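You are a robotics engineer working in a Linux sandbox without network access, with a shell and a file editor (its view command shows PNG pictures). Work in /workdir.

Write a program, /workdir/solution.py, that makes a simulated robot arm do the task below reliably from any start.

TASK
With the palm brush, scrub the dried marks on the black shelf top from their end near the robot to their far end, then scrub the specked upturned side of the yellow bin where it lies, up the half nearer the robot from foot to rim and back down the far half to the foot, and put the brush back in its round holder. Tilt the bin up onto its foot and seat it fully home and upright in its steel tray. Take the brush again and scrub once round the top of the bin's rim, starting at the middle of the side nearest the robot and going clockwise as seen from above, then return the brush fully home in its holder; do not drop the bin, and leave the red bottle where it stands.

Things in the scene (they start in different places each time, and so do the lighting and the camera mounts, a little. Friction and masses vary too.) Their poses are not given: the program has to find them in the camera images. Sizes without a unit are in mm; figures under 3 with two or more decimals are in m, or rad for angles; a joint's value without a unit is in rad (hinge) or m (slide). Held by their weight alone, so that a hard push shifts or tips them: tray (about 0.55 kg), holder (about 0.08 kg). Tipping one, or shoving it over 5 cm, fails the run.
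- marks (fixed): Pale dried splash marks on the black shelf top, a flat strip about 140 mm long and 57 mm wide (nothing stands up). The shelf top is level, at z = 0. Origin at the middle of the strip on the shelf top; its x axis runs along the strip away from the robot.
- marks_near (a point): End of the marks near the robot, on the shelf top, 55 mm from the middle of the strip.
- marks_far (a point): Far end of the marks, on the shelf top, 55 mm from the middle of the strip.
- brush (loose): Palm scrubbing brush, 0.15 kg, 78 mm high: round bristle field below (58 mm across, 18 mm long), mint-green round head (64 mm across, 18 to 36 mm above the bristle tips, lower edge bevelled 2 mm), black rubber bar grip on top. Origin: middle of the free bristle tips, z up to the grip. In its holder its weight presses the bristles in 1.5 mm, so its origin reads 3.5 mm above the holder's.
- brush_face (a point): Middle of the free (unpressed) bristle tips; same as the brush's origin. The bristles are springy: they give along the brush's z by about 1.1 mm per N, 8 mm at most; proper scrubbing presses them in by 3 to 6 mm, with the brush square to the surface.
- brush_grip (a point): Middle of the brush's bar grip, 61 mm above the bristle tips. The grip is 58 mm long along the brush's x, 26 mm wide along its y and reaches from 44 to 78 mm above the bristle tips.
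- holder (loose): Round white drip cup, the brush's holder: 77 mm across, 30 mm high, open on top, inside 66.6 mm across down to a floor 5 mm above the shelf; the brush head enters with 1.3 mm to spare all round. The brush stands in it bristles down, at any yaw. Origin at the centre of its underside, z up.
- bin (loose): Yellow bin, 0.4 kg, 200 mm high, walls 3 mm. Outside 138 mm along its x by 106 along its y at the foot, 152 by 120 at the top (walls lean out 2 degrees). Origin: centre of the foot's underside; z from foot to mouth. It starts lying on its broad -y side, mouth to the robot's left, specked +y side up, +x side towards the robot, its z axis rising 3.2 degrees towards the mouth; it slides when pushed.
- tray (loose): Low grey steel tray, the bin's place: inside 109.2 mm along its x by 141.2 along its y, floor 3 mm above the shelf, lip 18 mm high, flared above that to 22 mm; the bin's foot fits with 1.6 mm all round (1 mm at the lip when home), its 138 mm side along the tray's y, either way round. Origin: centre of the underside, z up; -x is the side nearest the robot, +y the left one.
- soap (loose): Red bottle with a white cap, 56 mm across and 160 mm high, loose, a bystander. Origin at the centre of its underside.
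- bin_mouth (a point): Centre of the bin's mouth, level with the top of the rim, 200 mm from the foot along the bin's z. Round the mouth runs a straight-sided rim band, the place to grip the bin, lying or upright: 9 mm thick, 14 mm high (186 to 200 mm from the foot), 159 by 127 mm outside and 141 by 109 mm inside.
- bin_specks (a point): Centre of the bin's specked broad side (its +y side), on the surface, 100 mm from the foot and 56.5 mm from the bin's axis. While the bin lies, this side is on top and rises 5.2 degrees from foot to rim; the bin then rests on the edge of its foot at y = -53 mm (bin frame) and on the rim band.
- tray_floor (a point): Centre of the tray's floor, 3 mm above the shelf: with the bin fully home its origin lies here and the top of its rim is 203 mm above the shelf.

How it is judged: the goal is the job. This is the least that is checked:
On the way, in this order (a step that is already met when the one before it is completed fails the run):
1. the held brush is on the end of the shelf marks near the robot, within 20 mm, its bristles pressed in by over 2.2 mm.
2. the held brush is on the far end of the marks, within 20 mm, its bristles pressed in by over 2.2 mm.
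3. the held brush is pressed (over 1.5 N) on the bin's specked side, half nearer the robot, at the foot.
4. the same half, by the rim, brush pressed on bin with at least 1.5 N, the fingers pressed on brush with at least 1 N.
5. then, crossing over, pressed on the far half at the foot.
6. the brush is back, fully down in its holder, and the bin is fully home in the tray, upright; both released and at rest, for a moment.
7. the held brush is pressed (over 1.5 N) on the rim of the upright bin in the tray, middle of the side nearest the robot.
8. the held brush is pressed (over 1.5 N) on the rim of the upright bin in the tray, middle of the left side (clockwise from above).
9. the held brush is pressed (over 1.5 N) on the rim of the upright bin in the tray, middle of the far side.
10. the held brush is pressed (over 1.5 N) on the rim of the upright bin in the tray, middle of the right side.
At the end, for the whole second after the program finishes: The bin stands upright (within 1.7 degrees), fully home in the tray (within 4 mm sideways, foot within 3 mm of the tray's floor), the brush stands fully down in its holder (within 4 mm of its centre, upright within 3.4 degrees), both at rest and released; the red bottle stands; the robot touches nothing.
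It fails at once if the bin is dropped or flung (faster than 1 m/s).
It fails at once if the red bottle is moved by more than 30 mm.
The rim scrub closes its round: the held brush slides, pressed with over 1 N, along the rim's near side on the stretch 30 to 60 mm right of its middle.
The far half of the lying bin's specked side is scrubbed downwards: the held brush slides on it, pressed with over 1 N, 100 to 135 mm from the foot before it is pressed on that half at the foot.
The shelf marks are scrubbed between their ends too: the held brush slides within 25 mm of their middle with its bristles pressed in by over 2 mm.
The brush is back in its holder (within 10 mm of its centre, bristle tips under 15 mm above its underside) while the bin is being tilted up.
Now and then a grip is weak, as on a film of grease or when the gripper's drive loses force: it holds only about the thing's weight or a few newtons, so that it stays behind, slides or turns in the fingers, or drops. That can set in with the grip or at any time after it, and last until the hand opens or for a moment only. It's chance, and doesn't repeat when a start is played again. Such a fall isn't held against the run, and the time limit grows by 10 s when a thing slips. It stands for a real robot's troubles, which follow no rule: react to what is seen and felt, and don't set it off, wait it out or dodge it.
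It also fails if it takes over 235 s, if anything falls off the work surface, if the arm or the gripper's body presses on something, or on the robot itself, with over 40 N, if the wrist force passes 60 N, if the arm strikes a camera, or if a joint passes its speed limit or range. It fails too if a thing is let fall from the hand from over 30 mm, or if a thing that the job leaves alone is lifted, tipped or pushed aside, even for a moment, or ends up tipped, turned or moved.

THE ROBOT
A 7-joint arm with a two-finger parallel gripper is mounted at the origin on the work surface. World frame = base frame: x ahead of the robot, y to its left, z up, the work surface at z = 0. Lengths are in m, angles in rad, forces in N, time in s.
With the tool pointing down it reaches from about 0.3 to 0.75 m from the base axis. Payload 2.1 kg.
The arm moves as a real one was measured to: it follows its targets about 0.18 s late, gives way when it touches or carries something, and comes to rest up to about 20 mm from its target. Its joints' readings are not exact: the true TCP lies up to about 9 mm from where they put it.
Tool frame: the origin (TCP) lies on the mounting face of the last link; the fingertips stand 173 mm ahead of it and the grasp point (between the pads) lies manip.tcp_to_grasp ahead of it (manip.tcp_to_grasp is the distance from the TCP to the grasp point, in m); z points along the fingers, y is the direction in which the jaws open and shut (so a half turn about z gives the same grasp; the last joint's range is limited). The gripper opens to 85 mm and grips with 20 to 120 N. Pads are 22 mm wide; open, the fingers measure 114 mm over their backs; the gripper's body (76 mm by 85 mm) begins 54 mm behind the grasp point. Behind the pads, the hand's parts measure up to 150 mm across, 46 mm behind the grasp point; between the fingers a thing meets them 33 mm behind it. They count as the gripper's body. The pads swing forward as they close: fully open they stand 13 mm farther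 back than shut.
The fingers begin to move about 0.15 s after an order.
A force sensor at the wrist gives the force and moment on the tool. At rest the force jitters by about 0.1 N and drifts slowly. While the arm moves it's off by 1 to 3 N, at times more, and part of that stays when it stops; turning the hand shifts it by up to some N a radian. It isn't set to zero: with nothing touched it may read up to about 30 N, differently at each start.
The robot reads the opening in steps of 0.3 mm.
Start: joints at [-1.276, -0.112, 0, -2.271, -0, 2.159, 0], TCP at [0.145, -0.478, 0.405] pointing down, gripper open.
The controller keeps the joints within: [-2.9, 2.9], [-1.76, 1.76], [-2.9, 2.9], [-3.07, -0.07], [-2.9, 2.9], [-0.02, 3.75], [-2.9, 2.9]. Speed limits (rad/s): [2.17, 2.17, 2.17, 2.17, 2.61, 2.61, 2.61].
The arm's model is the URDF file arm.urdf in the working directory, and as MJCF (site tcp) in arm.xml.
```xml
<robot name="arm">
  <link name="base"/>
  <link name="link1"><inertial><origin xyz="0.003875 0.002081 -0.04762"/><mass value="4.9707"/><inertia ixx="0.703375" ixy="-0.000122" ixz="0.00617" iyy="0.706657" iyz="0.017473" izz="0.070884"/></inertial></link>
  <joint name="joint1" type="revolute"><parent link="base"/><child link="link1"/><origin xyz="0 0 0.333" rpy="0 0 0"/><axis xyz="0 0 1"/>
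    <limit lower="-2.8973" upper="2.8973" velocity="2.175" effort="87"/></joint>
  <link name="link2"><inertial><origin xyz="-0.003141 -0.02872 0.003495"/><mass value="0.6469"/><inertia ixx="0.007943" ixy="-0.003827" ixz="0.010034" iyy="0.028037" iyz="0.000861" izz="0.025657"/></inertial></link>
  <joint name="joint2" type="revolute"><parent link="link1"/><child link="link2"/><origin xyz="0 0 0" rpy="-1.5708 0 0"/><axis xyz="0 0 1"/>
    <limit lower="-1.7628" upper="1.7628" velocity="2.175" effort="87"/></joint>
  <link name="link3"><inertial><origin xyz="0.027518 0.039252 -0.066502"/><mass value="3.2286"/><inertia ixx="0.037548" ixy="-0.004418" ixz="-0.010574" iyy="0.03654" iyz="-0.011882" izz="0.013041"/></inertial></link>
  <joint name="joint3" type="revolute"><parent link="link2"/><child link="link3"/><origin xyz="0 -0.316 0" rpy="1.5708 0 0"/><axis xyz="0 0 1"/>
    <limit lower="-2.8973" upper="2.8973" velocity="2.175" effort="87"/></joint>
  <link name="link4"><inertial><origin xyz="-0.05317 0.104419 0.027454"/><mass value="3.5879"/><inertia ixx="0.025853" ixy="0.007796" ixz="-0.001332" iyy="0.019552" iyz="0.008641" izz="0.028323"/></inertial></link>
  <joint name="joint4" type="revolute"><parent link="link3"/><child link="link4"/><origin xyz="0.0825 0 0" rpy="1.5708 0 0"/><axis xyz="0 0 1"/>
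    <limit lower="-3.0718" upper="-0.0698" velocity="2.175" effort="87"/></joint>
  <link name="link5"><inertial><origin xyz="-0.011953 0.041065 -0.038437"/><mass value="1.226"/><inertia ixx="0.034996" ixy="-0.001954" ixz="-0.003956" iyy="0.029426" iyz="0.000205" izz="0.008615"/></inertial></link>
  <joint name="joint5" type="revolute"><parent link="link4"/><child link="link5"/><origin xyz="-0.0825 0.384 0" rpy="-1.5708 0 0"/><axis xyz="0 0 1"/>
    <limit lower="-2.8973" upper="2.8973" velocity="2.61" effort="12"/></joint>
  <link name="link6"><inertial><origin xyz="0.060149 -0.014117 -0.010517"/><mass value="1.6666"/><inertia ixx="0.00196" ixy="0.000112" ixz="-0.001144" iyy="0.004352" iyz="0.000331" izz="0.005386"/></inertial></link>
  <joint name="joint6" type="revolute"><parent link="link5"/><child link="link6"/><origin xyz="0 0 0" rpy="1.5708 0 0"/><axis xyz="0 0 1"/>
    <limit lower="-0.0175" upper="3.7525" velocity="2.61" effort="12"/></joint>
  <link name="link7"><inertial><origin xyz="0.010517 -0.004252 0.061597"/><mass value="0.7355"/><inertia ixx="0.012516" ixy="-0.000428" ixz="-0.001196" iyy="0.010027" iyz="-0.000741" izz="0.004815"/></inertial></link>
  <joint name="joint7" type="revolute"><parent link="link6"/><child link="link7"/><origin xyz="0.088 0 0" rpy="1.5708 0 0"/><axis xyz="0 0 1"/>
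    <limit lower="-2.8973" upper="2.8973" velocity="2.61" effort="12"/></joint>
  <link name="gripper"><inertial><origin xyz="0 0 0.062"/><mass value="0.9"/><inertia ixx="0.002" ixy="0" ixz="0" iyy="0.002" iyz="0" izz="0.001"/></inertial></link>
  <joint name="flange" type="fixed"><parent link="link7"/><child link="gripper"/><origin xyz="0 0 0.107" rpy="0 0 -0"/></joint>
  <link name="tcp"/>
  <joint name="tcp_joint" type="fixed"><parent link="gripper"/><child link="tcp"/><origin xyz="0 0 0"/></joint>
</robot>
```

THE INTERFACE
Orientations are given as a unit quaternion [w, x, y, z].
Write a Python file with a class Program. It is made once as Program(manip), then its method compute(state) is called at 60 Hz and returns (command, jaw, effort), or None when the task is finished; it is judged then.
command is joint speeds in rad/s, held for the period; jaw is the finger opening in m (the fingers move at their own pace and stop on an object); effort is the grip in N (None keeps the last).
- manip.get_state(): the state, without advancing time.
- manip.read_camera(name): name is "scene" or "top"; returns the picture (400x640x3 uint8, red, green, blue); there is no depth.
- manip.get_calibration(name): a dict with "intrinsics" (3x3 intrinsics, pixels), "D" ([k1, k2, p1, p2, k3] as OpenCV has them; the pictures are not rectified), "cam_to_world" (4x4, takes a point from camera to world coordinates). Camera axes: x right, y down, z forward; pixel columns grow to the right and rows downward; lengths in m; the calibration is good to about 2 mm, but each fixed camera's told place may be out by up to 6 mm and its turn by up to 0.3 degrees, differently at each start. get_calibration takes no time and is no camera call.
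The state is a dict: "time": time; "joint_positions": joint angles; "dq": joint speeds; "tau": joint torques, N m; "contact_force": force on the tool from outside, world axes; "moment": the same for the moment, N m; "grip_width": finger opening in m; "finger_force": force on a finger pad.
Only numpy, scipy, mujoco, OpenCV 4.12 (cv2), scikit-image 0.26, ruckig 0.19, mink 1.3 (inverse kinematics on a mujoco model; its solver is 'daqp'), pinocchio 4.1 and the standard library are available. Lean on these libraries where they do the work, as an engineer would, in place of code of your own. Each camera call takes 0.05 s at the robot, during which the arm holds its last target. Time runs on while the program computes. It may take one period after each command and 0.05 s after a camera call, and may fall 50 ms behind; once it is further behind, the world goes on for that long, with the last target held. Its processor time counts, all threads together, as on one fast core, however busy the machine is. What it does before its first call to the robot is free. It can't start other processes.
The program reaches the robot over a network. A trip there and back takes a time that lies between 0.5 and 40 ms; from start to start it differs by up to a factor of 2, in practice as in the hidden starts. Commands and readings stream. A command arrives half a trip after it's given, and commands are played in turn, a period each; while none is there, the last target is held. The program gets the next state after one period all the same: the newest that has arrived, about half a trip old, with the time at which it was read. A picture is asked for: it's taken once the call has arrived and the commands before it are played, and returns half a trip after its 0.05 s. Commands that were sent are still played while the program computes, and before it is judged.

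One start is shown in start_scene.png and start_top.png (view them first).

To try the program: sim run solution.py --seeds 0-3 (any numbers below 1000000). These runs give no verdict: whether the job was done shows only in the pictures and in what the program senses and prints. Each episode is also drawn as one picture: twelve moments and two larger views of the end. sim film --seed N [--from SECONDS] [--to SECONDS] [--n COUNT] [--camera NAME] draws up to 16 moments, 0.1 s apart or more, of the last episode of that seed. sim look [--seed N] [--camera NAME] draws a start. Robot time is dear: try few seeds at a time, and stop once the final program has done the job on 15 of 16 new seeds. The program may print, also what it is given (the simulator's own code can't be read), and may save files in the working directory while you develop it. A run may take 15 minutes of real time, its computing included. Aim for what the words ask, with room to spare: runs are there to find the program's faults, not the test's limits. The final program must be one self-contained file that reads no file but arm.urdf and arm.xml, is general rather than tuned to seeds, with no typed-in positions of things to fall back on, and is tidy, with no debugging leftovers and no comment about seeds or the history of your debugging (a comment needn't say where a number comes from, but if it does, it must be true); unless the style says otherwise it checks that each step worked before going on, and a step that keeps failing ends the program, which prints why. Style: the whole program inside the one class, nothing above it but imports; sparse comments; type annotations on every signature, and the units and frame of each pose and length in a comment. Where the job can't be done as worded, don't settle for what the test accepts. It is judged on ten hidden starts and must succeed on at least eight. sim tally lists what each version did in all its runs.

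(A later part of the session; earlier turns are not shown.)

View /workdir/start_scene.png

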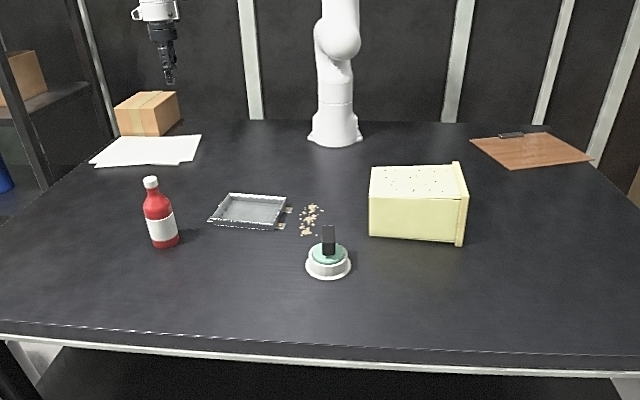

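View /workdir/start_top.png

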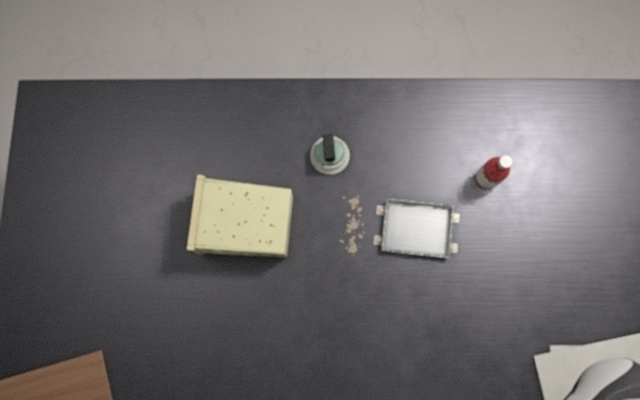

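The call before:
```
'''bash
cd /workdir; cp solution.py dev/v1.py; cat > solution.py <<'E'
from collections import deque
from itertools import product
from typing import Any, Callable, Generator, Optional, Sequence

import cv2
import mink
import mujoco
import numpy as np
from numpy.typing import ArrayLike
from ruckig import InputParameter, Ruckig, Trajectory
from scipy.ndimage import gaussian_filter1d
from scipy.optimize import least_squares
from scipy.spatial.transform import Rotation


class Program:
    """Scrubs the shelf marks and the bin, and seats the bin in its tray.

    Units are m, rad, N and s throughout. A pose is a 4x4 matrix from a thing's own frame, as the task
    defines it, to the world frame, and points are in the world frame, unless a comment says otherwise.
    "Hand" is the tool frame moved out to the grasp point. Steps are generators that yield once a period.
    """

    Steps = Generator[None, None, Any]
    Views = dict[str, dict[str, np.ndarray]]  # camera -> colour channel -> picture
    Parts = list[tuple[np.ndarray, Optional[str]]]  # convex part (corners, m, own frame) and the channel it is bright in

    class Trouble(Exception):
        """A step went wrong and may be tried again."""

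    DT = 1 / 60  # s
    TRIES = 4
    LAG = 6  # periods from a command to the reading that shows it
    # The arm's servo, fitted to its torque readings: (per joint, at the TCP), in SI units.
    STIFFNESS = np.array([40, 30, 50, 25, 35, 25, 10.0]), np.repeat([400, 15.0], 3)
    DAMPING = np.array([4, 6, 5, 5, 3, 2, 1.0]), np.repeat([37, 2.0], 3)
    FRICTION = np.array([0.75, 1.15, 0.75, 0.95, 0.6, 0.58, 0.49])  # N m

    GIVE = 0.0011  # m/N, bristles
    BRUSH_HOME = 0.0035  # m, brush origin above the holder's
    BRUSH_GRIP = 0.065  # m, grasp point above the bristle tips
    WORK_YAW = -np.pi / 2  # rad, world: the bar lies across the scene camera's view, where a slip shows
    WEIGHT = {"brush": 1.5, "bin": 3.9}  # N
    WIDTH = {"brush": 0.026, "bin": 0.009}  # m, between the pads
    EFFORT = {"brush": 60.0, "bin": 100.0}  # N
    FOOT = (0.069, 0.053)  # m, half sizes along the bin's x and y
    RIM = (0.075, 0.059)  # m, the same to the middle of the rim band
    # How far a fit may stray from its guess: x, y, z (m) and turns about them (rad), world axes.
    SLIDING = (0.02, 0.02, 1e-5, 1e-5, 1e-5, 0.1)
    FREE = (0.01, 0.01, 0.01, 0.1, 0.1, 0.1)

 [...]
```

        yield from self.close(name, width, opening)

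    def close(self, name: str, width: float, opening: float) -> Steps:
        """Grips, opening and gripping again if the pads' force does not come up."""
        self.yielding = True
        for _ in range(3):
            self.effort = 20.0
            while self.jaw > 0:
                self.jaw = max(self.jaw - (0.1 if self.jaw > width + 0.025 else 0.05) * self.DT, 0.0)
                yield
            for self.effort in np.linspace(20, self.EFFORT[name], 18):
                yield
            yield from self.wait(0.3)
            self.note("closed", np.array([self.state["grip_width"]]), self.state["finger_force"])
            if abs(self.state["grip_width"] - width) > 0.006:
                yield from self.open(opening)
                raise self.Trouble(f"the fingers missed the {name}")
            if self.state["finger_force"] > 0.7 * self.effort:
                self.held, self.held_width, self.firm, self.yielding = name, self.state["grip_width"], True, False
                return
            print(f"{self.state['time']:.1f} s, weak grip on the {name}: gripping again")
            yield from self.open(opening)
        raise self.Trouble(f"the grip on the {name} stays weak")

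    def open(self, width: float) -> Steps:
        self.held, self.load, self.jaw = None, np.zeros(3), self.state["grip_width"]
        while self.jaw < width:
            self.jaw = min(self.jaw + 0.08 * self.DT, width)
            yield
        yield from self.wait(0.25)

    def release(self, width: float) -> Steps:
        self.load = np.zeros(3)
        yield from self.glide(self.hand(), 0.05)
        yield from self.open(width)
        self.yielding = False
        yield from self.glide(self.aim() @ self.pose((0, 0, -0.06)), 0.12)

    def let_go(self) -> Steps:
        """Brakes, sets down whatever is still in the fingers, and backs away."""
        self.firm = False
        for speed in np.linspace(self.speed, 0, 10):
            self.q = self.q + speed * self.DT
            yield
        try:
            if self.held:
                yield from self.set_down()
                return
        except self.Trouble as trouble:
            print(f"{self.state['time']:.1f} s, setting down: {trouble}")
            if self.held:
                raise
        self.yielding = False
        yield from self.glide(self.aim() @ self.pose((0, 0, -0.04)), 0.08)

    def set_down(self) -> Steps:
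        name, thing = self.held, self.hand() @ self.in_hand
        place, height = thing[:3, 3], 0.0  # m, world
        on_bin = self.apply(np.linalg.inv(self.bin), place)  # m, bin frame
        if name == "bin":
            place = min(self.free_spot(place, 0.095), self.tray[:3, 3], key=lambda p: np.linalg.norm(p - thing[:3, 3]))
            if place[2] == 0 and np.allclose(place, self.tray[:3, 3]):
                height = 0.022
        elif self.bin[2, 2] < 0.7 and abs(on_bin[0]) < 0.05 and 0.018 < on_bin[2] < 0.16:
            height = self.apply(self.bin, (on_bin[0], 0.053 + 0.035 * on_bin[2], on_bin[2]))[2]
        elif np.linalg.norm(place - self.holder[:3, 3]) < 0.012:
            height = self.BRUSH_HOME
        else:
            if self.bin[2, 2] > 0.7 and abs(on_bin[2] - 0.197) < 0.006 and self.room(place, ["bin"]) < 0.005:
                # It rests on the rim, and is gripped afresh there before it is moved.
                yield from self.open(self.held_width + 0.007)
                yield from self.close(name, self.WIDTH[name], self.WIDTH[name] + 0.01)
                self.firm = False
            place = self.free_spot(place, 0.045)
        self.note("set down", thing, place * 0.1, height)
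        over = self.pose((*(place - thing[:3, 3])[:2], 0)) @ self.aim()
        if np.linalg.norm((place - thing[:3, 3])[:2]) > 0.006:
            yield from self.lift(max(0.04 - thing[2, 3], 0.01) if name == "brush" else 0.036 - thing[2, 3])
            over[2, 3] = self.aim()[2, 3]
            yield from self.glide(over, 0.15)
        gap = (self.aim() @ self.in_hand)[2, 3] - height
        if gap > 0.035:
            yield from self.glide(self.pose((0, 0, 0.025 - gap)) @ self.aim())
        if (self.aim() @ self.in_hand)[2, 3] > (0.004 if name == "bin" else height + 0.004):
            yield from self.lower(min(gap, 0.035) + height * (name == "bin") + 0.012, 0.035, self.WEIGHT[name] + 1.5)
        yield from self.release(min(self.held_width + 0.04, 0.085))

    def lift(self, height: float) -> Steps:
        self.load, self.yielding = np.array([0, 0, self.WEIGHT[self.held]]), False
        yield from self.glide(self.pose((0, 0, height)) @ self.aim(), 0.08)

    def lower(self, distance: float, speed: float, force: float) -> Steps:
        """Goes down until it is held up with force N, giving way sideways to whatever guides it."""
        zero, hand = self.force(18), self.aim()
        self.yielding = True
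        for _ in range(round(distance / speed / self.DT)):
            felt = self.force() - zero
            if felt[2] > force:
                break
            aside = np.sign(felt[:2]) * np.maximum(abs(felt[:2]) - 0.8, 0) * 0.003  # m/s
            hand = self.pose(np.r_[aside, -speed] * self.DT) @ hand
            yield from self.step(hand)
        yield from self.wait(0.15)
        self.note("lowered", self.force() - zero)

    # ---- Where things are

    def take_stock(self) -> Steps:
        """Moves the arm out of the cameras' way and finds the loose things again."""
        yield from self.travel(self.down((0.22, -0.4, 0.28), self.WORK_YAW), 0.07)  # m, world: parking place
        yield from self.wait(0.2)
        views = self.look()
        self.bin = self.find_bin(views)
        holder, shares = self.refit(views, self.holder_parts, self.holder, self.SLIDING, (10, 5, 2))
        if max(shares) > 0.5:
            self.holder = holder
        tray, shares = self.refit(views, self.tray_parts, self.tray, self.SLIDING, (5, 3, 2))
        if min(shares) > 0.6:
            self.tray = tray
        self.brush = self.find_brush(views)
        self.note("stock", self.bin, self.tray, shares, self.holder, self.brush)

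    def brush_is_home(self) -> bool:
        return np.linalg.norm(self.apply(self.holder, (0, 0, self.BRUSH_HOME)) - self.brush[:3, 3]) < 1e-4

    def bin_is_home(self) -> bool:
        x, y, z = self.apply(np.linalg.inv(self.tray), self.apply(self.bin, (0, 0, 0.2)))  # m, mouth in the tray's frame
        return np.hypot(x, y) < 0.02 and abs(z - 0.203) < 0.004 and self.bin[2, 2] > np.cos(0.05)

    def upturned_side(self) -> np.ndarray:
        """Pose of the lying bin's specked side: origin at the foot, z out of it, -y towards the rim."""
        return self.bin @ self.pose((0, self.FOOT[1], 0), (-np.radians(92), 0, 0))

    def support(self, brush: np.ndarray) -> Optional[np.ndarray]:
        """The pose the brush would have standing where it is seen, if it does stand on something level."""
        floors = [(self.holder, self.BRUSH_HOME, 0.006), (np.eye(4), -0.0015, np.inf), (self.upturned_side(), -0.0015, 0.17)]
        for floor, height, extent in floors:
            local = np.linalg.inv(floor) @ brush
            head = self.apply(local, (0, 0, 0.035))
            if local[2, 2] > 0.97 and abs(head[2] - 0.035 - height) < 0.007 and np.hypot(*head[:2]) < extent:
                return floor @ self.pose((*(head[:2] * (floor is not self.holder)), height), (0, 0, self.yaw(local)))
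        return None

    def room(self, points: np.ndarray, names: Sequence[str]) -> np.ndarray:
        """Distance (m), seen from above, from each point to the nearest of the named things."""
        flat = np.reshape(points, (-1, 3))[:, :2]
        shapes = {"bin": self.apply(self.bin, np.vstack([corners for corners, _ in self.bin_parts])),
                  "tray": self.apply(self.tray, np.vstack([self.box(0.123, 0.155, 0), self.box(0.09, 0.192, 0)])),
                  "holder": self.apply(self.holder, self.disc(0.047, 0)), "bottle": self.bottle + self.disc(0.033, 0)}
        hulls = [cv2.convexHull(np.float32(shapes[name][:, :2])) for name in names]
        return np.min([[-cv2.pointPolygonTest(hull, tuple(p), True) for p in flat] for hull in hulls], axis=0)

    def free_spot(self, near: np.ndarray, radius: float) -> np.ndarray:
        """The nearest shelf point with radius m to spare for the held thing, and room for the open hand."""
        steps = np.linspace(-0.3, 0.3, 41)
        spots = near * (1, 1, 0) + [(x, y, 0) for x, y in product(steps, steps)]
        spots = spots[abs(np.linalg.norm(spots, axis=1) - 0.52) < 0.16]
        tall = ["bottle"] if self.held == "bin" else ["bottle", "bin"]
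        spare = np.minimum(self.room(spots, ["tray", "holder"]), self.room(spots, tall) - 0.04) - radius
        return spots[np.argmin(np.linalg.norm((spots - near)[:, :2], axis=1) - 100 * np.minimum(spare, 0))]

    # ---- Motion

    def hand(self, q: Optional[np.ndarray] = None) -> np.ndarray:
        self.data.qpos[:] = self.state["joint_positions"] if q is None else q
        mujoco.mj_kinematics(self.model, self.data)
        T = np.eye(4)
        T[:3, :3], T[:3, 3] = self.data.site_xmat[0].reshape(3, 3), self.data.site_xpos[0] + self.offset
        return T @ self.grasp

    def aim(self) -> np.ndarray:
        return self.hand(self.q)

    def force(self, count: int = 6) -> np.ndarray:
        return np.mean(list(self.forces)[-count:], axis=0)

    def placing(self, frame: np.ndarray, point: ArrayLike, yaw: float) -> np.ndarray:
        """Hand pose that puts the brush at point (m, in frame), square to the frame, at this world yaw."""
        return frame @ self.pose(point, (0, 0, yaw - self.yaw(frame))) @ np.linalg.inv(self.in_hand)

    def overhead(self, hand: np.ndarray) -> np.ndarray:
        """A hand pose over this one, pointing straight down, with the fingertips above all the things."""
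        axis = np.cross(hand[:3, 2], (0, 0, -1))
        turn = axis / max(np.linalg.norm(axis), 1e-9) * np.arccos(np.clip(-hand[2, 2], -1, 1))
        return self.nudge(hand, np.r_[0, 0, max(0.245 - hand[2, 3], 0), turn])

    def solve(self, hand: np.ndarray, q: np.ndarray, rounds: int) -> tuple[np.ndarray, float]:
        self.config.update(q)
        self.reach.set_target(mink.SE3.from_matrix(self.pose(-self.offset) @ hand @ np.linalg.inv(self.grasp)))
        for _ in range(rounds):
            move = mink.solve_ik(self.config, [self.reach, self.posture], 1.0, "daqp", 1e-6, limits=self.limits)
            self.config.integrate_inplace(move, 1.0)
        return self.config.q.copy(), float(np.linalg.norm(self.reach.compute_error(self.config)))

    def seed(self, hand: np.ndarray) -> np.ndarray:
        """Elbow-up joint angles from which to solve for this pose."""
        base = np.arctan2(hand[1, 3], hand[0, 3])
        wrist = (base - np.arctan2(-hand[0, 1], hand[1, 1]) + 2 * np.pi) % (2 * np.pi) - np.pi
        return np.array([base, 0.2, 0, -2, 0, 2.2, np.clip(wrist, -2.7, 2.7)])

    def reachable(self, poses: list[np.ndarray], q: Optional[np.ndarray] = None) -> bool:
        q = self.seed(poses[0]) if q is None else q
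        for hand in poses:
            q, miss = self.solve(hand, q, 15)
            if miss > 0.002 or q[3] > -0.7 or abs(q[6]) > 2.7:
                return False
        return True

    def track(self) -> np.ndarray:
        """Joint speeds that move the servo's target so that the arm follows self.q despite friction and load."""
        speed = (self.q - self.history[-1]) / self.DT
        acceleration = np.clip((speed - self.speed) / self.DT, -4, 4)
        self.speed = speed
        self.history.append(self.q)
        error = self.history[0] - self.state["joint_positions"]
        grasp_point = self.aim()[:3, 3] - self.offset
        mujoco.mj_comPos(self.model, self.data)
        mujoco.mj_makeM(self.model, self.data)
        J, at_grasp, inertial = np.zeros((6, 7)), np.zeros((3, 7)), np.zeros(7)
        mujoco.mj_jacSite(self.model, self.data, J[:3], J[3:], 0)
        mujoco.mj_jac(self.model, self.data, at_grasp, None, grasp_point, self.model.site_bodyid[0])
        mujoco.mj_mulM(self.model, self.data, inertial, acceleration)
        stiffness, damping = (np.diag(joint) + J.T * tool @ J for joint, tool in (self.STIFFNESS, self.DAMPING))
        rate = (0.2 if self.yielding else 1.5) / (1 + 4 * abs(speed).max())  # 1/s
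        self.bias = np.clip(self.bias + rate * stiffness @ error * self.DT, -5, 5)
        friction = 0.9 * self.FRICTION * np.clip(speed / 0.003 + error / 0.0015, -1, 1)
        torque = damping @ speed + inertial + friction + self.bias + at_grasp.T @ self.load
        target = self.q + 0.5 * error + np.linalg.solve(stiffness, torque)
        target = np.clip(target, self.model.jnt_range[:, 0] + 0.03, self.model.jnt_range[:, 1] - 0.03)
        command = np.clip((target - self.sent) / self.DT, -1.7, 1.7)
        self.sent += command * self.DT
        return command

    def ramp(self, cruise: float, blend: float) -> list[float]:
        """Progress from 0 to 1, a value a period: cruise s at full speed, with blend s to get up to it."""
        plan, trajectory = InputParameter(1), Trajectory(1)
        cruise = max(cruise, 0.01)
        plan.target_position, plan.max_velocity = [1.0], [1 / cruise]
        plan.max_acceleration, plan.max_jerk = [2 / cruise / blend], [4 / cruise / blend**2]
        Ruckig(1).calculate(plan, trajectory)
        return [trajectory.at_time(t)[0][0] for t in np.arange(self.DT, trajectory.duration, self.DT)] + [1.0]

    def step(self, hand: np.ndarray) -> Steps:
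        q, miss = self.solve(hand, self.q, 1)
        if miss > 0.02 or abs(q - self.q).max() > 1.9 * self.DT:
            raise self.Trouble("the arm cannot follow the path")
        self.q = q
        yield

    def wait(self, seconds: float) -> Steps:
        for _ in range(round(seconds / self.DT)):
            yield

    def settle(self) -> Steps:
        yield from self.wait(0.35)
        for _ in range(45):
            if np.linalg.norm((self.hand() - self.aim())[:3, 3]) < 0.001 and abs(self.state["dq"]).max() < 0.01:
                break
            yield

    def glide(self, goal: np.ndarray, speed: float = 0.22, stop: Callable[[], bool] = lambda: False) -> Steps:
        """Moves the hand in a straight line at speed m/s; returns whether stop cut the move short."""
        start = self.aim()
        distance = np.linalg.norm((goal - start)[:3, 3])
        angle = Rotation.from_matrix(goal[:3, :3] @ start[:3, :3].T).magnitude()
        if distance < 1e-4 and angle < 1e-3:
            return False
        for u in self.ramp(max(distance / speed, angle / min(0.9, 5 * speed)), 0.3 + 1.5 * speed):
            if stop():
                return True
            yield from self.step(self.between(start, goal, u))
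        return False

    def carry(self, goal: np.ndarray) -> Steps:
        """Takes the brush up, across and down, no higher than what lies in its way demands."""
        start = self.aim()
        way = np.linspace(start[:3, 3], goal[:3, 3], 20)
        tops = {"tray": 0.022, "holder": 0.03, "bottle": 0.16, "bin": self.apply(self.bin, self.bin_parts[1][0])[:, 2].max()}
        top = max([z for name, z in tops.items() if self.room(way, [name]).min() < (0.065 if z > 0.1 else 0.045)], default=0)
        level = max(start[2, 3], goal[2, 3], top + self.BRUSH_GRIP + 0.015)
        yield from self.glide(self.pose((0, 0, level - start[2, 3])) @ start)
        yield from self.glide(self.pose((0, 0, level - goal[2, 3])) @ goal)
        yield from self.glide(goal)

    def travel(self, goal: np.ndarray, opening: float) -> Steps:
        """Takes the empty hand up, over everything and down to goal, opening it (m) on the way."""
        yield from self.glide(self.overhead(self.aim()), 0.3)
        self.jaw = opening
        start, above = self.q, self.overhead(goal)
        end, miss = self.solve(above, self.seed(above), 30)
        if miss > 0.002:
            raise self.Trouble("a pose is out of reach")
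        for u in self.ramp(abs(end - start).max() / 1.1, 0.8):
            self.q = start + u * (end - start)
            yield
        yield from self.glide(goal, 0.3)

    # ---- Vision

    def survey(self) -> None:
        """Finds everything, and corrects both cameras' poses so that their views agree."""
        views = self.look(frames=3)
        top = {"top": views["top"]}
        outline = self.on_plane("top", self.blob(views["top"]["yellow"] > 25, "bin"), 0.11)
        centre, _, degrees = cv2.minAreaRect(np.float32(outline[:, :2]))
        lying = self.lying_bin(centre, np.radians((degrees + 45) % 90 - 45), 1)
        mint = cv2.minMaxLoc(cv2.GaussianBlur(views["top"]["mint"], (0, 0), 8))[3]
        holder = self.pose(self.on_plane("top", mint, 0.04)[0] * (1, 1, 0))
        things = []
        for i, (parts, guess, reaches) in enumerate([(self.bin_parts, lying, (8, 4)), (self.holder_parts, holder, (8, 4)),
                                                     (self.tray_parts, self.find_tray(views), (3,))]):
            T = self.refit(top, parts, guess, self.SLIDING, reaches)[0]
            things.append((parts, lambda x, T=T, i=3 * i: self.nudge(T, (x[i], x[i + 1], 0, 0, 0, x[i + 2]))))
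        told = self.eyes

        def eyes(x: np.ndarray) -> dict[str, np.ndarray]:
            return {"top": self.nudge(told["top"], x[9:15]), "scene": self.nudge(told["scene"], x[15:])}

        x, shares = self.fit(views, things, [0.02, 0.02, 0.1] * 3 + [0.003] * 12, (7, 4, 3, 2, 2), eyes)
        if min(shares[:3]) < 0.5:
            raise self.Trouble("the bin, the holder or the tray does not look as described")
        self.bin, self.holder, self.tray = (place(x) for _, place in things)
        self.bottle = self.on_plane("top", self.blob(views["top"]["red"] > 15, "bottle").mean(0), 0.1)[0] * (1, 1, 0)
        self.marks = self.find_marks(views)
        self.brush = self.stand_brush(views, self.pose(self.holder[:3, 3] + (0, 0, self.BRUSH_HOME)))
        self.note("survey", shares, self.bin, self.holder, self.tray, self.brush, self.marks, self.bottle * 0.1)

    def lying_bin(self, centre: ArrayLike, yaw: float, axis: int) -> np.ndarray:
        """Pose of the bin lying about centre (m, world x and y), its x or y axis up; at yaw 0 its mouth faces left."""
        return (self.pose((*centre, 0), (0, 0, yaw + np.pi)) @ self.pose((0, 0.1, 0), (np.radians(86.77), 0, 0))
                @ self.pose((0, self.FOOT[axis], 0), (0, 0, (1 - axis) * np.pi / 2)))

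    def find_tray(self, views: Views) -> np.ndarray:
        """Rough pose of the tray, from the brass screws on its four tabs."""
        tan, points = self.plan_view(views["top"]["tan"], 0.004)
        spots = np.clip(cv2.GaussianBlur(tan, (0, 0), 1.5) - cv2.GaussianBlur(tan, (0, 0), 5), 0, 10)

        def under(yaw: float, spacing: float) -> list[np.ndarray]:
            corners = self.apply(self.pose(turn=(0, 0, yaw)), self.box(spacing, 0.171, 0))  # m, from the tray's centre
            return [np.roll(spots, -shift, (0, 1)) for shift in np.round(corners[:, :2] / 0.002).astype(int)]

        scores = {yaw: np.min(under(yaw, 0.07), 0) - np.max(under(yaw, 0.02), 0) for yaw in np.radians(np.arange(-90, 90, 3))}
        yaw = max(scores, key=lambda k: scores[k].max())
        if scores[yaw].max() < 2:
            raise self.Trouble("the tray is not in sight")
        return self.pose(points.reshape(-1, 3)[scores[yaw].argmax()] * (1, 1, 0), (0, 0, yaw))

    def find_marks(self, views: Views) -> np.ndarray:
        tan, points = self.plan_view(views["top"]["tan"], 0)
        other = self.plan_view(np.float32((views["top"]["yellow"] > 35) | (views["top"]["red"] > 0)), 0)[0]
        weight = cv2.morphologyEx(cv2.GaussianBlur(tan, (0, 0), 1), cv2.MORPH_TOPHAT, np.ones((21, 21)))
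        weight[cv2.dilate(other, np.ones((15, 15))) > 0.5] = 0
        weight[(abs(self.apply(np.linalg.inv(self.tray), points)[..., :2]) < (0.062, 0.095)).all(-1)] = 0
        weight[np.linalg.norm(points - self.holder[:3, 3], axis=-1) < 0.06] = 0
        centre = points.reshape(-1, 3)[cv2.blur(np.clip(weight - 8, 0, 10), (25, 70)).argmax()]
        for _ in range(3):
            splashes = points[(np.linalg.norm(points - centre, axis=-1) < 0.09) & (weight > 11)]
            if len(splashes) < 100:
                raise self.Trouble("the marks are not in sight")
            centre = splashes.mean(0)
        axis = np.linalg.eigh(np.cov(splashes.T))[1][:, 2]
        axis *= np.sign(axis @ centre)
        ends = np.percentile((splashes - centre) @ axis, (2, 98))
        return self.pose(centre + axis * ends.mean(), (0, 0, np.arctan2(axis[1], axis[0])))

    def find_bin(self, views: Views) -> np.ndarray:
        """Pose of the bin: near where it was, or else in whichever resting pose fits the pictures."""
        T, shares = self.refit(views, self.bin_parts, self.bin, self.FREE, (10, 5, 3, 2))
        self.note("bin", T, shares)
        if min(shares) > 0.7:
            return T
        fits = [(T, shares)]
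        seen = np.uint8(views["top"]["yellow"] > 25)
        middle = self.blob(seen, "bin").mean(0)
        yaws = np.radians(np.arange(0, 360, 10))
        high, low = self.on_plane("top", middle, 0.15)[0], self.on_plane("top", middle, 0.08)[0]
        upright = [self.pose(high * (1, 1, 0), (0, 0, yaw)) for yaw in yaws[:18]]

        def overlap(T: np.ndarray) -> float:
            drawn = self.draw("top", self.bin_parts, T) > 0
            return np.count_nonzero(drawn & seen) / np.count_nonzero(drawn | seen)

        for guesses in (upright, *([self.lying_bin(low[:2], yaw, axis) for yaw in yaws] for axis in (1, 0))):
            for guess in sorted(guesses, key=overlap)[-2:]:
                fits.append(self.refit(views, self.bin_parts, guess, self.FREE, (18, 12, 7, 3, 2)))
        T, shares = max(fits, key=lambda fit: sum(fit[1]))
        self.note("bin search", T, shares)
        if min(shares) < 0.5:
            raise self.Trouble("the bin's pose cannot be made out")
        # Its +y side is the specked one; either way round fits the outline.
        return T if T[2, 1] > -0.5 else T @ self.pose(turn=(0, 0, np.pi))

    def find_brush(self, views: Views) -> np.ndarray:
        """Pose of the loose brush, whether it stands, leans or lies."""
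        middles = {}
        for cam, view in views.items():
            mint = cv2.GaussianBlur(view["mint"], (0, 0), 2) - np.median(view["mint"])
            if mint.max() > 30:
                middles[cam] = np.argwhere(mint > 0.6 * mint.max()).mean(0)[::-1]
        if "top" not in middles:
            raise self.Trouble("the brush is not in sight")
        ray = np.array([self.on_plane("top", middles["top"], z)[0] for z in np.arange(0.025, 0.26, 0.003)])
        misses = np.linalg.norm(self.project("scene", ray) - middles.get("scene", np.inf), axis=1)
        head = ray[misses.argmin()] if misses.min() < 15 else ray[2]
        if misses.min() >= 15:
            views = {"top": views["top"]}
        # Upright, on the side of its bar, and on the end of its bar.
        rests = [(0, 0, 0), (np.radians(114), 0, 0), (0, np.radians(94), 0)]
        guesses = [self.pose(head, (0, 0, yaw)) @ self.pose(turn=rest) @ self.pose((0, 0, -0.029))
                   for rest in rests for yaw in np.radians(np.arange(0, 360 if any(rest) else 180, 15))]
        score = self.brush_score(views, head)
        fits = [self.refit(views, self.brush_parts, guess, (0.008, 0.008, 0.008 if len(views) > 1 else 0.002, 0.15, 0.15, 0.2),
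                           (6, 4, 3, 2))[0] for guess in sorted(guesses, key=score)[-5:]]
        T = max(fits, key=score)
        self.note("brush", T, [score(f) for f in fits])
        standing = self.support(T)
        return T if standing is None else self.stand_brush(views, standing)

    def stand_brush(self, views: Views, standing: np.ndarray) -> np.ndarray:
        """The standing brush's pose turned to the yaw in which its bar is seen."""
        turned = [standing @ self.pose(turn=(0, 0, yaw)) for yaw in np.radians(np.arange(0, 180, 3))]
        return max(turned, key=self.brush_score({"top": views["top"]}, standing[:3, 3]))

    def brush_score(self, views: Views, near: np.ndarray) -> Callable[[np.ndarray], float]:
        """A measure of how well a pose puts pale bristles, a mint head and a black bar on the pictures."""
        likeness = {}
        for cam, view in views.items():
            u, v = np.int32(self.project(cam, near)[0])
            window = np.s_[max(v - 45, 0):v + 45, max(u - 45, 0):u + 45]
            light = view["light"][window] / np.median(view["light"][window])
            mint = view["mint"][window] - np.median(view["mint"][window])
            mint = np.clip(mint / (0.6 * mint.max()), 0, 1)
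            maps = [np.clip(light - 1.1, -0.3, 0.3) - mint, 2 * mint - 1, np.clip(3 * (0.95 - light), -1, 1) - mint]
            likeness[cam] = window, maps

        def score(T: np.ndarray) -> float:
            drawn = {cam: self.draw(cam, self.brush_parts, T) for cam in views}
            return float(sum(m[drawn[cam][window] == k + 1].sum()
                             for cam, (window, maps) in likeness.items() for k, m in enumerate(maps)))

        return score

    def draw(self, cam: str, parts: Parts, T: np.ndarray) -> np.ndarray:
        """A picture of which part (counted from 1) is seen at each pixel."""
        labels = np.zeros((400, 640), np.uint8)
        for k in np.argsort(self.depths(cam, parts, T))[::-1]:
            outline = cv2.convexHull(np.int32(self.project(cam, self.apply(T, parts[k][0])) * 16))
            cv2.fillConvexPoly(labels, outline, int(k) + 1, shift=4)
        return labels

    def depths(self, cam: str, parts: Parts, T: np.ndarray) -> list[float]:
        return [np.linalg.norm(self.apply(T, corners.mean(0)) - self.eyes[cam][:3, 3]) for corners, _ in parts]

    def refit(self, views: Views, parts: Parts, guess: np.ndarray, spread: ArrayLike,
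              reaches: Sequence[int] = (7, 4, 2)) -> tuple[np.ndarray, list[float]]:
        x, shares = self.fit(views, [(parts, lambda x: self.nudge(guess, x))], spread, reaches)
        return self.nudge(guess, x), shares

    def fit(self, views: Views, things: list[tuple[Parts, Callable[[np.ndarray], np.ndarray]]], spread: ArrayLike,
            reaches: Sequence[int], eyes: Optional[Callable[[np.ndarray], dict[str, np.ndarray]]] = None
            ) -> tuple[np.ndarray, list[float]]:
        """Finds the x that lays the things' outlines on the pictures' edges, searching reaches pixels to either side.

        Each thing is its parts and its pose as a function of x. Also returns the share of each outline that was found.
        """
        def misses(x: np.ndarray) -> list[np.ndarray]:
            if eyes:
                self.eyes = eyes(x)
            return [(self.project(cam, self.apply(place(x), e[:, :3])) * e[:, 3:5]).sum(1) - e[:, 5] for cam, place, e in found]

        def residuals(x: np.ndarray) -> np.ndarray:
            robust = [e[:, 6] * d / (1 + (d / 0.8) ** 2) ** 0.25 for (_, _, e), d in zip(found, misses(x))]
            return np.concatenate([0.6 * x / spread, *robust])

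        x = np.zeros(len(spread))
        for reach in reaches:
            found = [(cam, place, self.edges(views[cam], cam, parts, place(x), reach)) for cam in views for parts, place in things]
            x = least_squares(residuals, x, x_scale=spread, max_nfev=5, ftol=1e-3).x
            last = misses(x)
        return x, [float(np.mean((abs(d) < 1) & (e[:, 6] > 0))) for (_, _, e), d in zip(found, last)]

    def edges(self, view: dict[str, np.ndarray], cam: str, parts: Parts, T: np.ndarray, reach: int) -> np.ndarray:
        """Rows of outline point (m, own frame), outward normal and the edge's place along it (pixels), and weight."""
        pixels = [np.float32(self.project(cam, self.apply(T, corners))) for corners, _ in parts]
        hulls = [cv2.convexHull(p, returnPoints=False)[:, 0] for p in pixels]
        depths = self.depths(cam, parts, T)
        rows = []
        for k, (corners, channel) in enumerate(parts):
            if channel is None:
                continue
            loop = np.r_[hulls[k], hulls[k][0]]
            sides = np.diff(pixels[k][loop], axis=0)
            lengths = np.linalg.norm(sides, axis=1)
            arc = np.r_[0, np.cumsum(lengths)]
            at = np.arange(1, arc[-1], 2.0)
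            points = np.column_stack([np.interp(at, arc, c) for c in corners[loop].T])
            side = np.searchsorted(arc, at) - 1
            normals = sides[side, ::-1] * (1, -1) / lengths[side, None]
            uv = self.project(cam, self.apply(T, points))
            visible = np.ones(len(uv), bool)
            for j, (_, other) in enumerate(parts):
                if j != k and (depths[j] < depths[k] or other == channel):
                    visible &= [cv2.pointPolygonTest(pixels[j][hulls[j]], tuple(p), True) < -1 for p in uv]
            if channel == "bin" and self.tray is not None:
                in_tray = self.apply(np.linalg.inv(self.tray) @ T, points)  # m, tray frame
                visible &= (abs(in_tray) > (0.075, 0.09, 0.024)).any(1)
            shift, weight = self.steps(view, channel, uv, normals, reach)
            rows.append(np.c_[points, normals, (uv * normals).sum(1) + shift, weight][visible])
        return np.vstack(rows)

    def steps(self, view: dict[str, np.ndarray], channel: str, uv: np.ndarray, normals: np.ndarray,
              reach: int) -> tuple[np.ndarray, np.ndarray]:
        """Where (pixels along each normal) the channel falls off, and how far to trust it."""
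        across, n = np.arange(-reach - 2, reach + 2.1, 0.5), np.arange(len(uv))
        lines = uv[:, None] + across[:, None] * normals[:, None]
        profile = self.sample(view[channel], lines)
        prefer, trust = np.exp(-0.5 * (across / reach) ** 2), 1.0
        if channel == "bin" and reach <= 3:
            # Brightness is sharper than colour, but glare can make the shelf the brighter of the two.
            light = self.sample(view["light"], lines)
            contrast, colour = (p[:, :3].mean(1) - p[:, -3:].mean(1) for p in (light, self.sample(view["yellow"], lines)))
            profile = np.where(abs(contrast[:, None]) > 15, np.sign(contrast[:, None]) * light, profile)
            trust = (colour > 4) * np.where(abs(contrast) > 15, 1, 0.5)
        fall = -2 * gaussian_filter1d(profile, 1.2, axis=1, order=1)
        i = 3 + (fall * prefer)[:, 3:-3].argmax(1)
        a, b, c = fall[n, i - 1], fall[n, i], fall[n, i + 1]
        shift = across[i] + 0.25 * np.clip((a - c) / np.minimum(a - 2 * b + c, -1e-6), -2, 2)
        return shift, trust * np.minimum(b / 15, 1) * (b > 4) * (abs(shift) < reach)

    def look(self, cams: Sequence[str] = ("top", "scene"), frames: int = 2) -> Views:
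        views = {}
        for cam in cams:
            r, g, b = cv2.split(np.mean([self.manip.read_camera(cam) for _ in range(frames)], axis=0, dtype=np.float32))
            light, yellow = 0.3 * r + 0.59 * g + 0.11 * b, g - b - 2 * np.maximum(r - g - 10, 0)
            views[cam] = {"light": light, "dark": -light, "yellow": yellow, "bin": 3 * yellow + 0.3 * light,
                          "mint": 3 * np.minimum(g - r, 2 * (g - b) + 20), "tan": r - b, "red": r - 1.6 * g}
        return views

    def blob(self, mask: np.ndarray, name: str) -> np.ndarray:
        """Pixels (column, row) of the mask's largest patch."""
        count, labels, stats, _ = cv2.connectedComponentsWithStats(np.uint8(mask))
        if count < 2:
            raise self.Trouble(f"the {name} is not in sight")
        return np.argwhere(labels == 1 + stats[1:, cv2.CC_STAT_AREA].argmax())[:, ::-1]

    def plan_view(self, image: np.ndarray, z: float) -> tuple[np.ndarray, np.ndarray]:
        """The top picture on a 2 mm world grid at height z, over the arm's reach, and the grid's points."""
        x, y = np.meshgrid(np.arange(0.25, 0.85, 0.002), np.arange(-0.5, 0.5, 0.002), indexing="ij")
        points = np.dstack([x, y, np.full_like(x, z)])
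        return self.sample(image, self.project("top", points).reshape(*x.shape, 2)), points

    def project(self, cam: str, points: np.ndarray) -> np.ndarray:
        local, lens = self.apply(np.linalg.inv(self.eyes[cam]), points).reshape(-1, 3), self.lenses[cam]
        return cv2.projectPoints(local, np.zeros(3), np.zeros(3), lens["intrinsics"], lens["D"])[0][:, 0]

    def on_plane(self, cam: str, pixels: ArrayLike, z: float) -> np.ndarray:
        lens, eye = self.lenses[cam], self.eyes[cam]
        flat = cv2.undistortPoints(np.array(pixels, float).reshape(-1, 1, 2), lens["intrinsics"], lens["D"])[:, 0]
        rays = np.c_[flat, np.ones(len(flat))] @ eye[:3, :3].T
        return eye[:3, 3] + rays * (z - eye[2, 3]) / rays[:, 2:]

    @staticmethod
    def sample(image: np.ndarray, pixels: np.ndarray) -> np.ndarray:
        return cv2.remap(image, np.float32(pixels), None, cv2.INTER_CUBIC, borderMode=cv2.BORDER_REPLICATE)

    # ---- Geometry

    @staticmethod
    def pose(place: ArrayLike = (0, 0, 0), turn: ArrayLike = (0, 0, 0)) -> np.ndarray:
        T = np.eye(4)
        T[:3, :3], T[:3, 3] = cv2.Rodrigues(np.array(turn, float))[0], place
        return T

    def down(self, place: ArrayLike, yaw: float) -> np.ndarray:
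        return self.pose(place, (0, 0, yaw)) @ self.pose(turn=(np.pi, 0, 0))

    def nudge(self, T: np.ndarray, change: ArrayLike) -> np.ndarray:
        """T shifted by change[:3] (m) and turned about its origin by change[3:] (rad), in world axes."""
        return self.pose(T[:3, 3] + change[:3], change[3:]) @ self.pose(-T[:3, 3]) @ T

    def between(self, start: np.ndarray, goal: np.ndarray, u: float) -> np.ndarray:
        turn = Rotation.from_matrix(goal[:3, :3] @ start[:3, :3].T).as_rotvec()
        return self.nudge(start, u * np.r_[(goal - start)[:3, 3], turn])

    @staticmethod
    def apply(T: np.ndarray, points: ArrayLike) -> np.ndarray:
        return np.asarray(points) @ T[:3, :3].T + T[:3, 3]

    @staticmethod
    def yaw(T: np.ndarray) -> float:
        return float(np.arctan2(T[1, 0], T[0, 0]))

    @staticmethod
    def box(x: float, y: float, *heights: float) -> np.ndarray:
        return np.array(list(product((-x / 2, x / 2), (-y / 2, y / 2), heights)))

    @staticmethod
    def disc(radius: float, *heights: float) -> np.ndarray:
        angles = np.linspace(0, 2 * np.pi, 40, endpoint=False)
        return np.array([(radius * np.cos(a), radius * np.sin(a), z) for a in angles for z in heights])
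E
sed -i 's/cal=s.calibration/cal=s.lenses/' dev/wrap.txt
cat > dev/t6.py <<'E'
from t5 import *
P=ns['Program']
for i in range(24):
    m=M(i);p=P(m);p.survey();b=p.brush;v=p.look();t=time.process_time();p.N=[p.N[0][:50]];T=p.find_brush(v);p.note(b,T,time.process_time()-t);print(i,*p.N)
# replay of recorded pictures
for s in (0,1,3,4):
    R=pickle.load(open('data/run%d.pkl'%s,'rb'));p=P(M(s));p.survey();print('run',s)
    for t,cams,th,sh in R['F']:
        if t<1: continue
        parts,T=th[0]
        ims={c:[i for tt,cc,i in R['I'] if cc==c and tt==t] for c in ('top','scene')};ims={c:v for c,v in ims.items() if v}
        class MM:
            k=itertools.count()
            def read_camera(s,c): return ims[c][next(s.k)%2]
        p.manip=MM();v=p.look(list(ims));p.N=[];p.state={'time':t}
        if len(parts)==3:
            p.hand=lambda:T;p.in_hand=np.eye(4)
            try: p.sight_brush(v,.1)
            except Exception as e: p.note(e)
        elif len(parts[0][0])==16 and T[2,2]>.9:
            p.note('old',T,'new',*p.refit(v,p.bin_parts,T,p.FREE,(10,5,3,2)))
        print(*p.N,end='\n' if p.N else '')
E
cd dev; OMP_NUM_THREADS=1 python3 t6.py
```

```text
0 0.4 survey [0.87 1.00 0.96 0.95 1.00 1.00] <499.9  0.4 brush <678.8 -13.4 0.7 yaw 161.2 tilt 14.5> [-304.47 -16.68 -81.78 -158.17 -157.18] 0.4 <673.0 -9.2 3.5 yaw 3.0 tilt 0.0> <678.8 -13.4 0.7 yaw 161.2 tilt 14.5> 0.23
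1 0.4 survey [0.82 1.00 0.89 0.92 1.00 0.99] <438.3  0.4 brush <670.7 41.5 4.3 yaw 163.2 tilt 13.2> [360.96 77.04 175.40 -96.60 153.31] 0.4 <666.1 45.8 3.5 yaw 12.0 tilt 0.0> <666.1 45.8 3.5 yaw -169.8 tilt 0.0> 0.26
2 0.4 survey [0.88 1.00 1.00 0.99 1.00 0.96] <508.2  0.4 brush <650.8 -3.1 -1.5 yaw 145.7 tilt 6.0> [-204.28 119.52 44.68 55.28 5.30] 0.4 <656.5 -3.9 3.5 yaw 93.0 tilt 0.0> <647.8 -5.3 -1.5 yaw -109.3 tilt 0.0> 0.26
3 0.4 survey [0.68 1.00 0.96 0.89 1.00 0.91] <449.2  0.4 brush <646.6 -10.2 5.1 yaw 139.1 tilt 2.5> [614.68 651.68 610.19 640.48 657.46] 0.4 <644.7 -10.9 3.5 yaw 138.0 tilt 0.0> <644.7 -10.9 3.5 yaw 139.1 tilt 0.0> 0.22
4 0.4 survey [0.97 1.00 0.93 0.96 1.00 0.95] <504.4  0.4 brush <682.4 11.4 3.3 yaw 87.2 tilt 3.2> [131.74 742.70 473.30 836.68 434.06] 0.4 <682.7 12.5 3.5 yaw 108.0 tilt 0.0> <682.7 12.5 3.5 yaw 108.2 tilt 0.0> 0.25
5 0.4 survey [0.71 1.00 0.99 0.97 1.00 0.98] <461.4  0.4 brush <658.6 35.0 1.6 yaw 100.5 tilt 17.9> [267.02 335.13 148.25 34.92 47.77] 0.4 <679.5 35.6 3.5 yaw 108.0 tilt 0.0> <658.6 35.0 1.6 yaw 100.5 tilt 17.9> 0.39
6 0.4 survey [0.98 1.00 0.89 0.87 0.90 0.96] <430.8  0.4 brush <668.9 -6.3 2.5 yaw 151.8 tilt 0.8> [953.39 284.78 447.19 304.24 416.45] 0.4 <666.7 -6.7 3.5 yaw 159.0 tilt 0.0> <666.7 -6.7 3.5 yaw 157.8 tilt 0.0> 0.26
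7 0.4 survey [0.98 1.00 0.96 0.99 1.00 0.97] <507.7  0.4 brush <675.6 42.2 0.8 yaw 26.7 tilt 4.4> [779.97 776.18 783.26 771.35 770.25] 0.4 <671.5 41.7 3.5 yaw 24.0 tilt 0.0> <671.5 41.7 3.5 yaw -159.3 tilt 0.0> 0.36
8 0.4 survey [1.00 1.00 0.96 1.00 1.00 0.98] <453.6  0.4 brush <665.1 49.1 1.9 yaw -0.4 tilt 2.7> [646.28 665.70 670.54 665.79 664.76] 0.4 <661.8 49.1 3.5 yaw 6.0 tilt 0.0> <661.8 49.1 3.5 yaw 5.6 tilt 0.0> 0.27
9 0.4 survey [0.83 1.00 0.98 0.98 1.00 0.96] <455.6  0.4 brush <686.2 -3.9 7.7 yaw 77.0 tilt 4.1> [733.97 212.21 494.60 174.04 4.73] 0.4 <683.0 -6.6 3.5 yaw 72.0 tilt 0.0> <683.0 -6.6 3.5 yaw -106.0 tilt 0.0> 0.30
10 0.4 survey [0.85 1.00 0.88 0.97 1.00 0.99] <441.1  0.4 brush <688.7 -22.0 7.8 yaw 148.6 tilt 19.7> [42.30 145.80 172.29 8.89 161.08] 0.4 <686.8 -13.4 3.5 yaw 21.0 tilt 0.0> <688.7 -22.0 7.8 yaw 148.6 tilt 19.7> 0.26
11 0.4 survey [0.94 1.00 0.98 0.98 1.00 0.97] <478.3  0.4 brush <647.9 6.5 1.6 yaw 130.2 tilt 8.7> [411.66 415.68 156.01 758.44 727.41] 0.4 <645.1 7.6 3.5 yaw 93.0 tilt 0.0> <645.1 7.6 3.5 yaw -73.8 tilt 0.0> 0.26
12 0.4 survey [0.86 1.00 0.91 0.94 1.00 0.98] <466.5  0.4 brush <659.6 55.0 1.6 yaw 26.5 tilt 17.6> [12.45 -24.40 195.45 56.60 77.06] 0.4 <653.2 49.7 3.5 yaw 111.0 tilt 0.0> <659.6 55.0 1.6 yaw 26.5 tilt 17.6> 0.25
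13 0.4 survey [0.73 1.00 1.00 0.99 1.00 0.99] <465.6  0.4 brush <665.8 44.8 -0.7 yaw 135.2 tilt 2.7> [321.35 -45.24 388.55 284.94 383.98] 0.4 <676.4 43.1 3.5 yaw 93.0 tilt 0.0> <666.4 43.3 -1.5 yaw 135.2 tilt 0.0> 0.25
14 0.4 survey [0.86 1.00 0.92 0.99 1.00 0.98] <443.3  0.4 brush <679.0 2.7 3.6 yaw 48.9 tilt 3.2> [702.71 860.44 829.62 832.73 857.22] 0.4 <676.0 3.0 3.5 yaw 48.0 tilt 0.0> <676.0 3.0 3.5 yaw 48.9 tilt 0.0> 0.24
15 0.4 survey [0.98 1.00 0.87 1.00 1.00 0.95] <459.2  0.4 brush <675.2 41.2 4.2 yaw 71.3 tilt 12.4> [111.28 193.50 152.29 289.43 86.38] 0.4 <673.0 35.5 3.5 yaw 132.0 tilt 0.0> <673.0 35.5 3.5 yaw 131.3 tilt 0.0> 0.26
16 0.4 survey [1.00 1.00 0.90 0.97 1.00 0.93] <483.5  0.4 brush <670.8 3.7 6.0 yaw 36.6 tilt 3.5> [652.01 647.91 644.50 644.52 640.80] 0.4 <669.9 5.8 3.5 yaw 42.0 tilt 0.0> <669.9 5.8 3.5 yaw 36.6 tilt 0.0> 0.26
17 0.4 survey [0.74 1.00 0.99 0.95 1.00 1.00] <471.3  0.4 brush <677.5 -20.0 7.1 yaw 148.3 tilt 17.6> [-457.50 -621.81 -403.51 -26.80 -385.80] 0.4 <676.6 -12.7 3.5 yaw 0.0 tilt 0.0> <677.5 -20.0 7.1 yaw 148.3 tilt 17.6> 0.35
18 0.4 survey [0.83 1.00 0.89 0.92 0.97 0.95] <488.4  0.4 brush <665.1 27.8 2.4 yaw -12.4 tilt 2.1> [1010.59 1024.47 1008.92 1013.70 875.93] 0.4 <661.9 27.4 3.5 yaw 177.0 tilt 0.0> <661.9 27.4 3.5 yaw -3.4 tilt 0.0> 0.31
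19 0.4 survey [1.00 1.00 0.89 0.99 1.00 0.99] <464.6  0.4 brush <664.8 55.5 5.6 yaw 31.1 tilt 17.2> [19.68 -343.70 -362.97 -30.46 -205.51] 0.4 <663.2 47.9 3.5 yaw 162.0 tilt 0.0> <664.8 55.5 5.6 yaw 31.1 tilt 17.2> 0.24
20 0.4 survey [1.00 1.00 0.92 1.00 1.00 0.96] <494.3  0.4 brush <656.0 1.7 1.4 yaw 102.0 tilt 7.7> [374.09 542.93 393.19 265.30 348.72] 0.4 <655.6 3.1 3.5 yaw 63.0 tilt 0.0> <655.6 3.1 3.5 yaw -117.0 tilt 0.0> 0.38
21 0.4 survey [0.91 0.98 0.91 0.92 1.00 0.96] <442.9  0.4 brush <679.4 23.4 4.0 yaw 123.4 tilt 9.7> [456.61 165.60 169.98 785.74 851.81] 0.4 <674.7 22.6 3.5 yaw 102.0 tilt 0.0> <674.7 22.6 3.5 yaw -77.6 tilt 0.0> 0.41
22 0.4 survey [0.97 1.00 0.96 0.99 1.00 0.99] <460.4  0.4 brush <659.4 -17.6 0.8 yaw 151.6 tilt 14.5> [50.39 86.00 272.85 304.31 279.40] 0.4 <658.2 -12.3 3.5 yaw 51.0 tilt 0.0> <659.4 -17.6 0.8 yaw 151.6 tilt 14.5> 0.24
23 0.4 survey [0.99 1.00 0.85 1.00 1.00 0.94] <471.6  0.4 brush <675.1 25.6 -0.1 yaw 28.4 tilt 14.9> [383.92 156.00 260.45 349.23 286.77] 0.4 <674.1 20.5 3.5 yaw 126.0 tilt 0.0> <675.1 25.6 -0.1 yaw 28.4 tilt 14.9> 0.28
run 0
11.4 held [0.6 0.1 9.9] 0.97
41.3 held [ 0.5  0.1 -7.2] 0.97
62.3 old <502.5 80.5 0.0 yaw -178.4 tilt 0.0> new <502.1 81.0 0.0 yaw -178.5 tilt 0.2> [0.71 0.93]
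67.8 old <501.7 79.9 0.0 yaw -179.4 tilt 0.0> new <504.6 80.7 1.8 yaw -179.6 tilt 0.3> [0.85]
73.1 old <501.5 -245.5 33.7 yaw -111.6 tilt 3.0> new <501.7 -245.5 33.5 yaw -111.1 tilt 2.8> [0.18 0.84]
74.3 old <500.8 -257.5 29.7 yaw -111.8 tilt 0.1> new <500.7 -257.7 29.6 yaw -111.5 tilt 0.3> [0.22 0.90]
83.1 old <497.2 -257.6 1.0 yaw -111.6 tilt 1.7> new <501.5 -258.0 2.0 yaw -111.5 tilt 0.2> [0.96 0.93]
91.7 held [-0.   0.  -4.9] 0.95
118.9 held [  0.3   0.2 -13.1] 0.97
127.1 old <497.0 -257.3 0.9 yaw -111.9 tilt 1.8> new <501.9 -257.8 2.1 yaw -111.9 tilt 0.2> [0.97 0.93]
run 1
11.9 held [-0.3 -0.6  0.7] 0.98
41.9 held [-0.2 -0.6  4.8] 0.95
63.0 old <433.2 75.9 0.0 yaw 176.3 tilt 0.0> new <439.5 75.2 2.4 yaw 176.7 tilt 2.1> [0.77 0.92]
68.6 old <432.1 75.2 0.0 yaw 175.7 tilt 0.0> new <433.9 75.2 1.1 yaw 175.5 tilt 0.2> [0.88]
73.5 old <468.9 -181.7 30.1 yaw -104.3 tilt 4.0> new <464.6 -184.8 27.1 yaw -104.2 tilt 2.8> [0.30 0.92]
75.6 old <466.4 -197.6 28.2 yaw -104.7 tilt 0.1> new <463.3 -200.5 25.8 yaw -104.8 tilt 1.8> [0.61 0.94]
83.8 old <460.5 -198.5 2.0 yaw -104.9 tilt 1.5> new <464.8 -198.5 3.1 yaw -104.6 tilt 0.2> [0.98 0.96]
92.2 held [-0.1 -0.5  5.3] 0.93
120.4 held [ 0.3 -0.9 -3.7] 0.95
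128.6 old <464.1 -197.9 2.7 yaw -104.7 tilt 0.4> new <465.0 -198.4 3.1 yaw -104.7 tilt 0.2> [0.98 0.96]
run 3
10.8 held [ -1.7  -1.1 157. ] 0.89 10.8 the brush has slipped in the fingers
41.4 held [ -1.1  -1.6 162.3] 0.95 41.4 the brush has slipped in the fingers
run 4
10.2 held [0.4 0.4 3.2] 0.97
40.3 held [0.1 0.1 0.8] 0.95
61.5 old <508.7 111.4 -0.0 yaw -174.0 tilt 0.0> new <510.3 111.7 -1.3 yaw -174.0 tilt 0.1> [0.66 0.84]
67.0 old <506.6 114.3 -0.0 yaw -174.9 tilt 0.0> new <509.1 115.3 -1.2 yaw -175.3 tilt 0.5> [0.72]
72.0 old <475.2 -177.0 34.4 yaw -106.3 tilt 2.8> new <474.2 -177.9 33.8 yaw -105.3 tilt 2.4> [0.23 0.89]
73.2 old <472.3 -195.8 30.2 yaw -106.3 tilt 0.1> new <471.0 -197.1 29.4 yaw -106.3 tilt 0.8> [0.48 0.89]
81.5 old <462.5 -200.9 3.5 yaw -106.8 tilt 2.9> new <469.8 -197.0 1.8 yaw -106.2 tilt 0.6> [0.98 0.94]
90.1 held [ 0.3  0.1 -7.8] 0.90
117.8 held [ 0.4  0.  -9.7] 0.93
126.1 old <461.9 -201.6 2.8 yaw -107.4 tilt 3.3> new <470.8 -197.0 1.9 yaw -106.9 tilt 0.5> [0.94 0.94]
```

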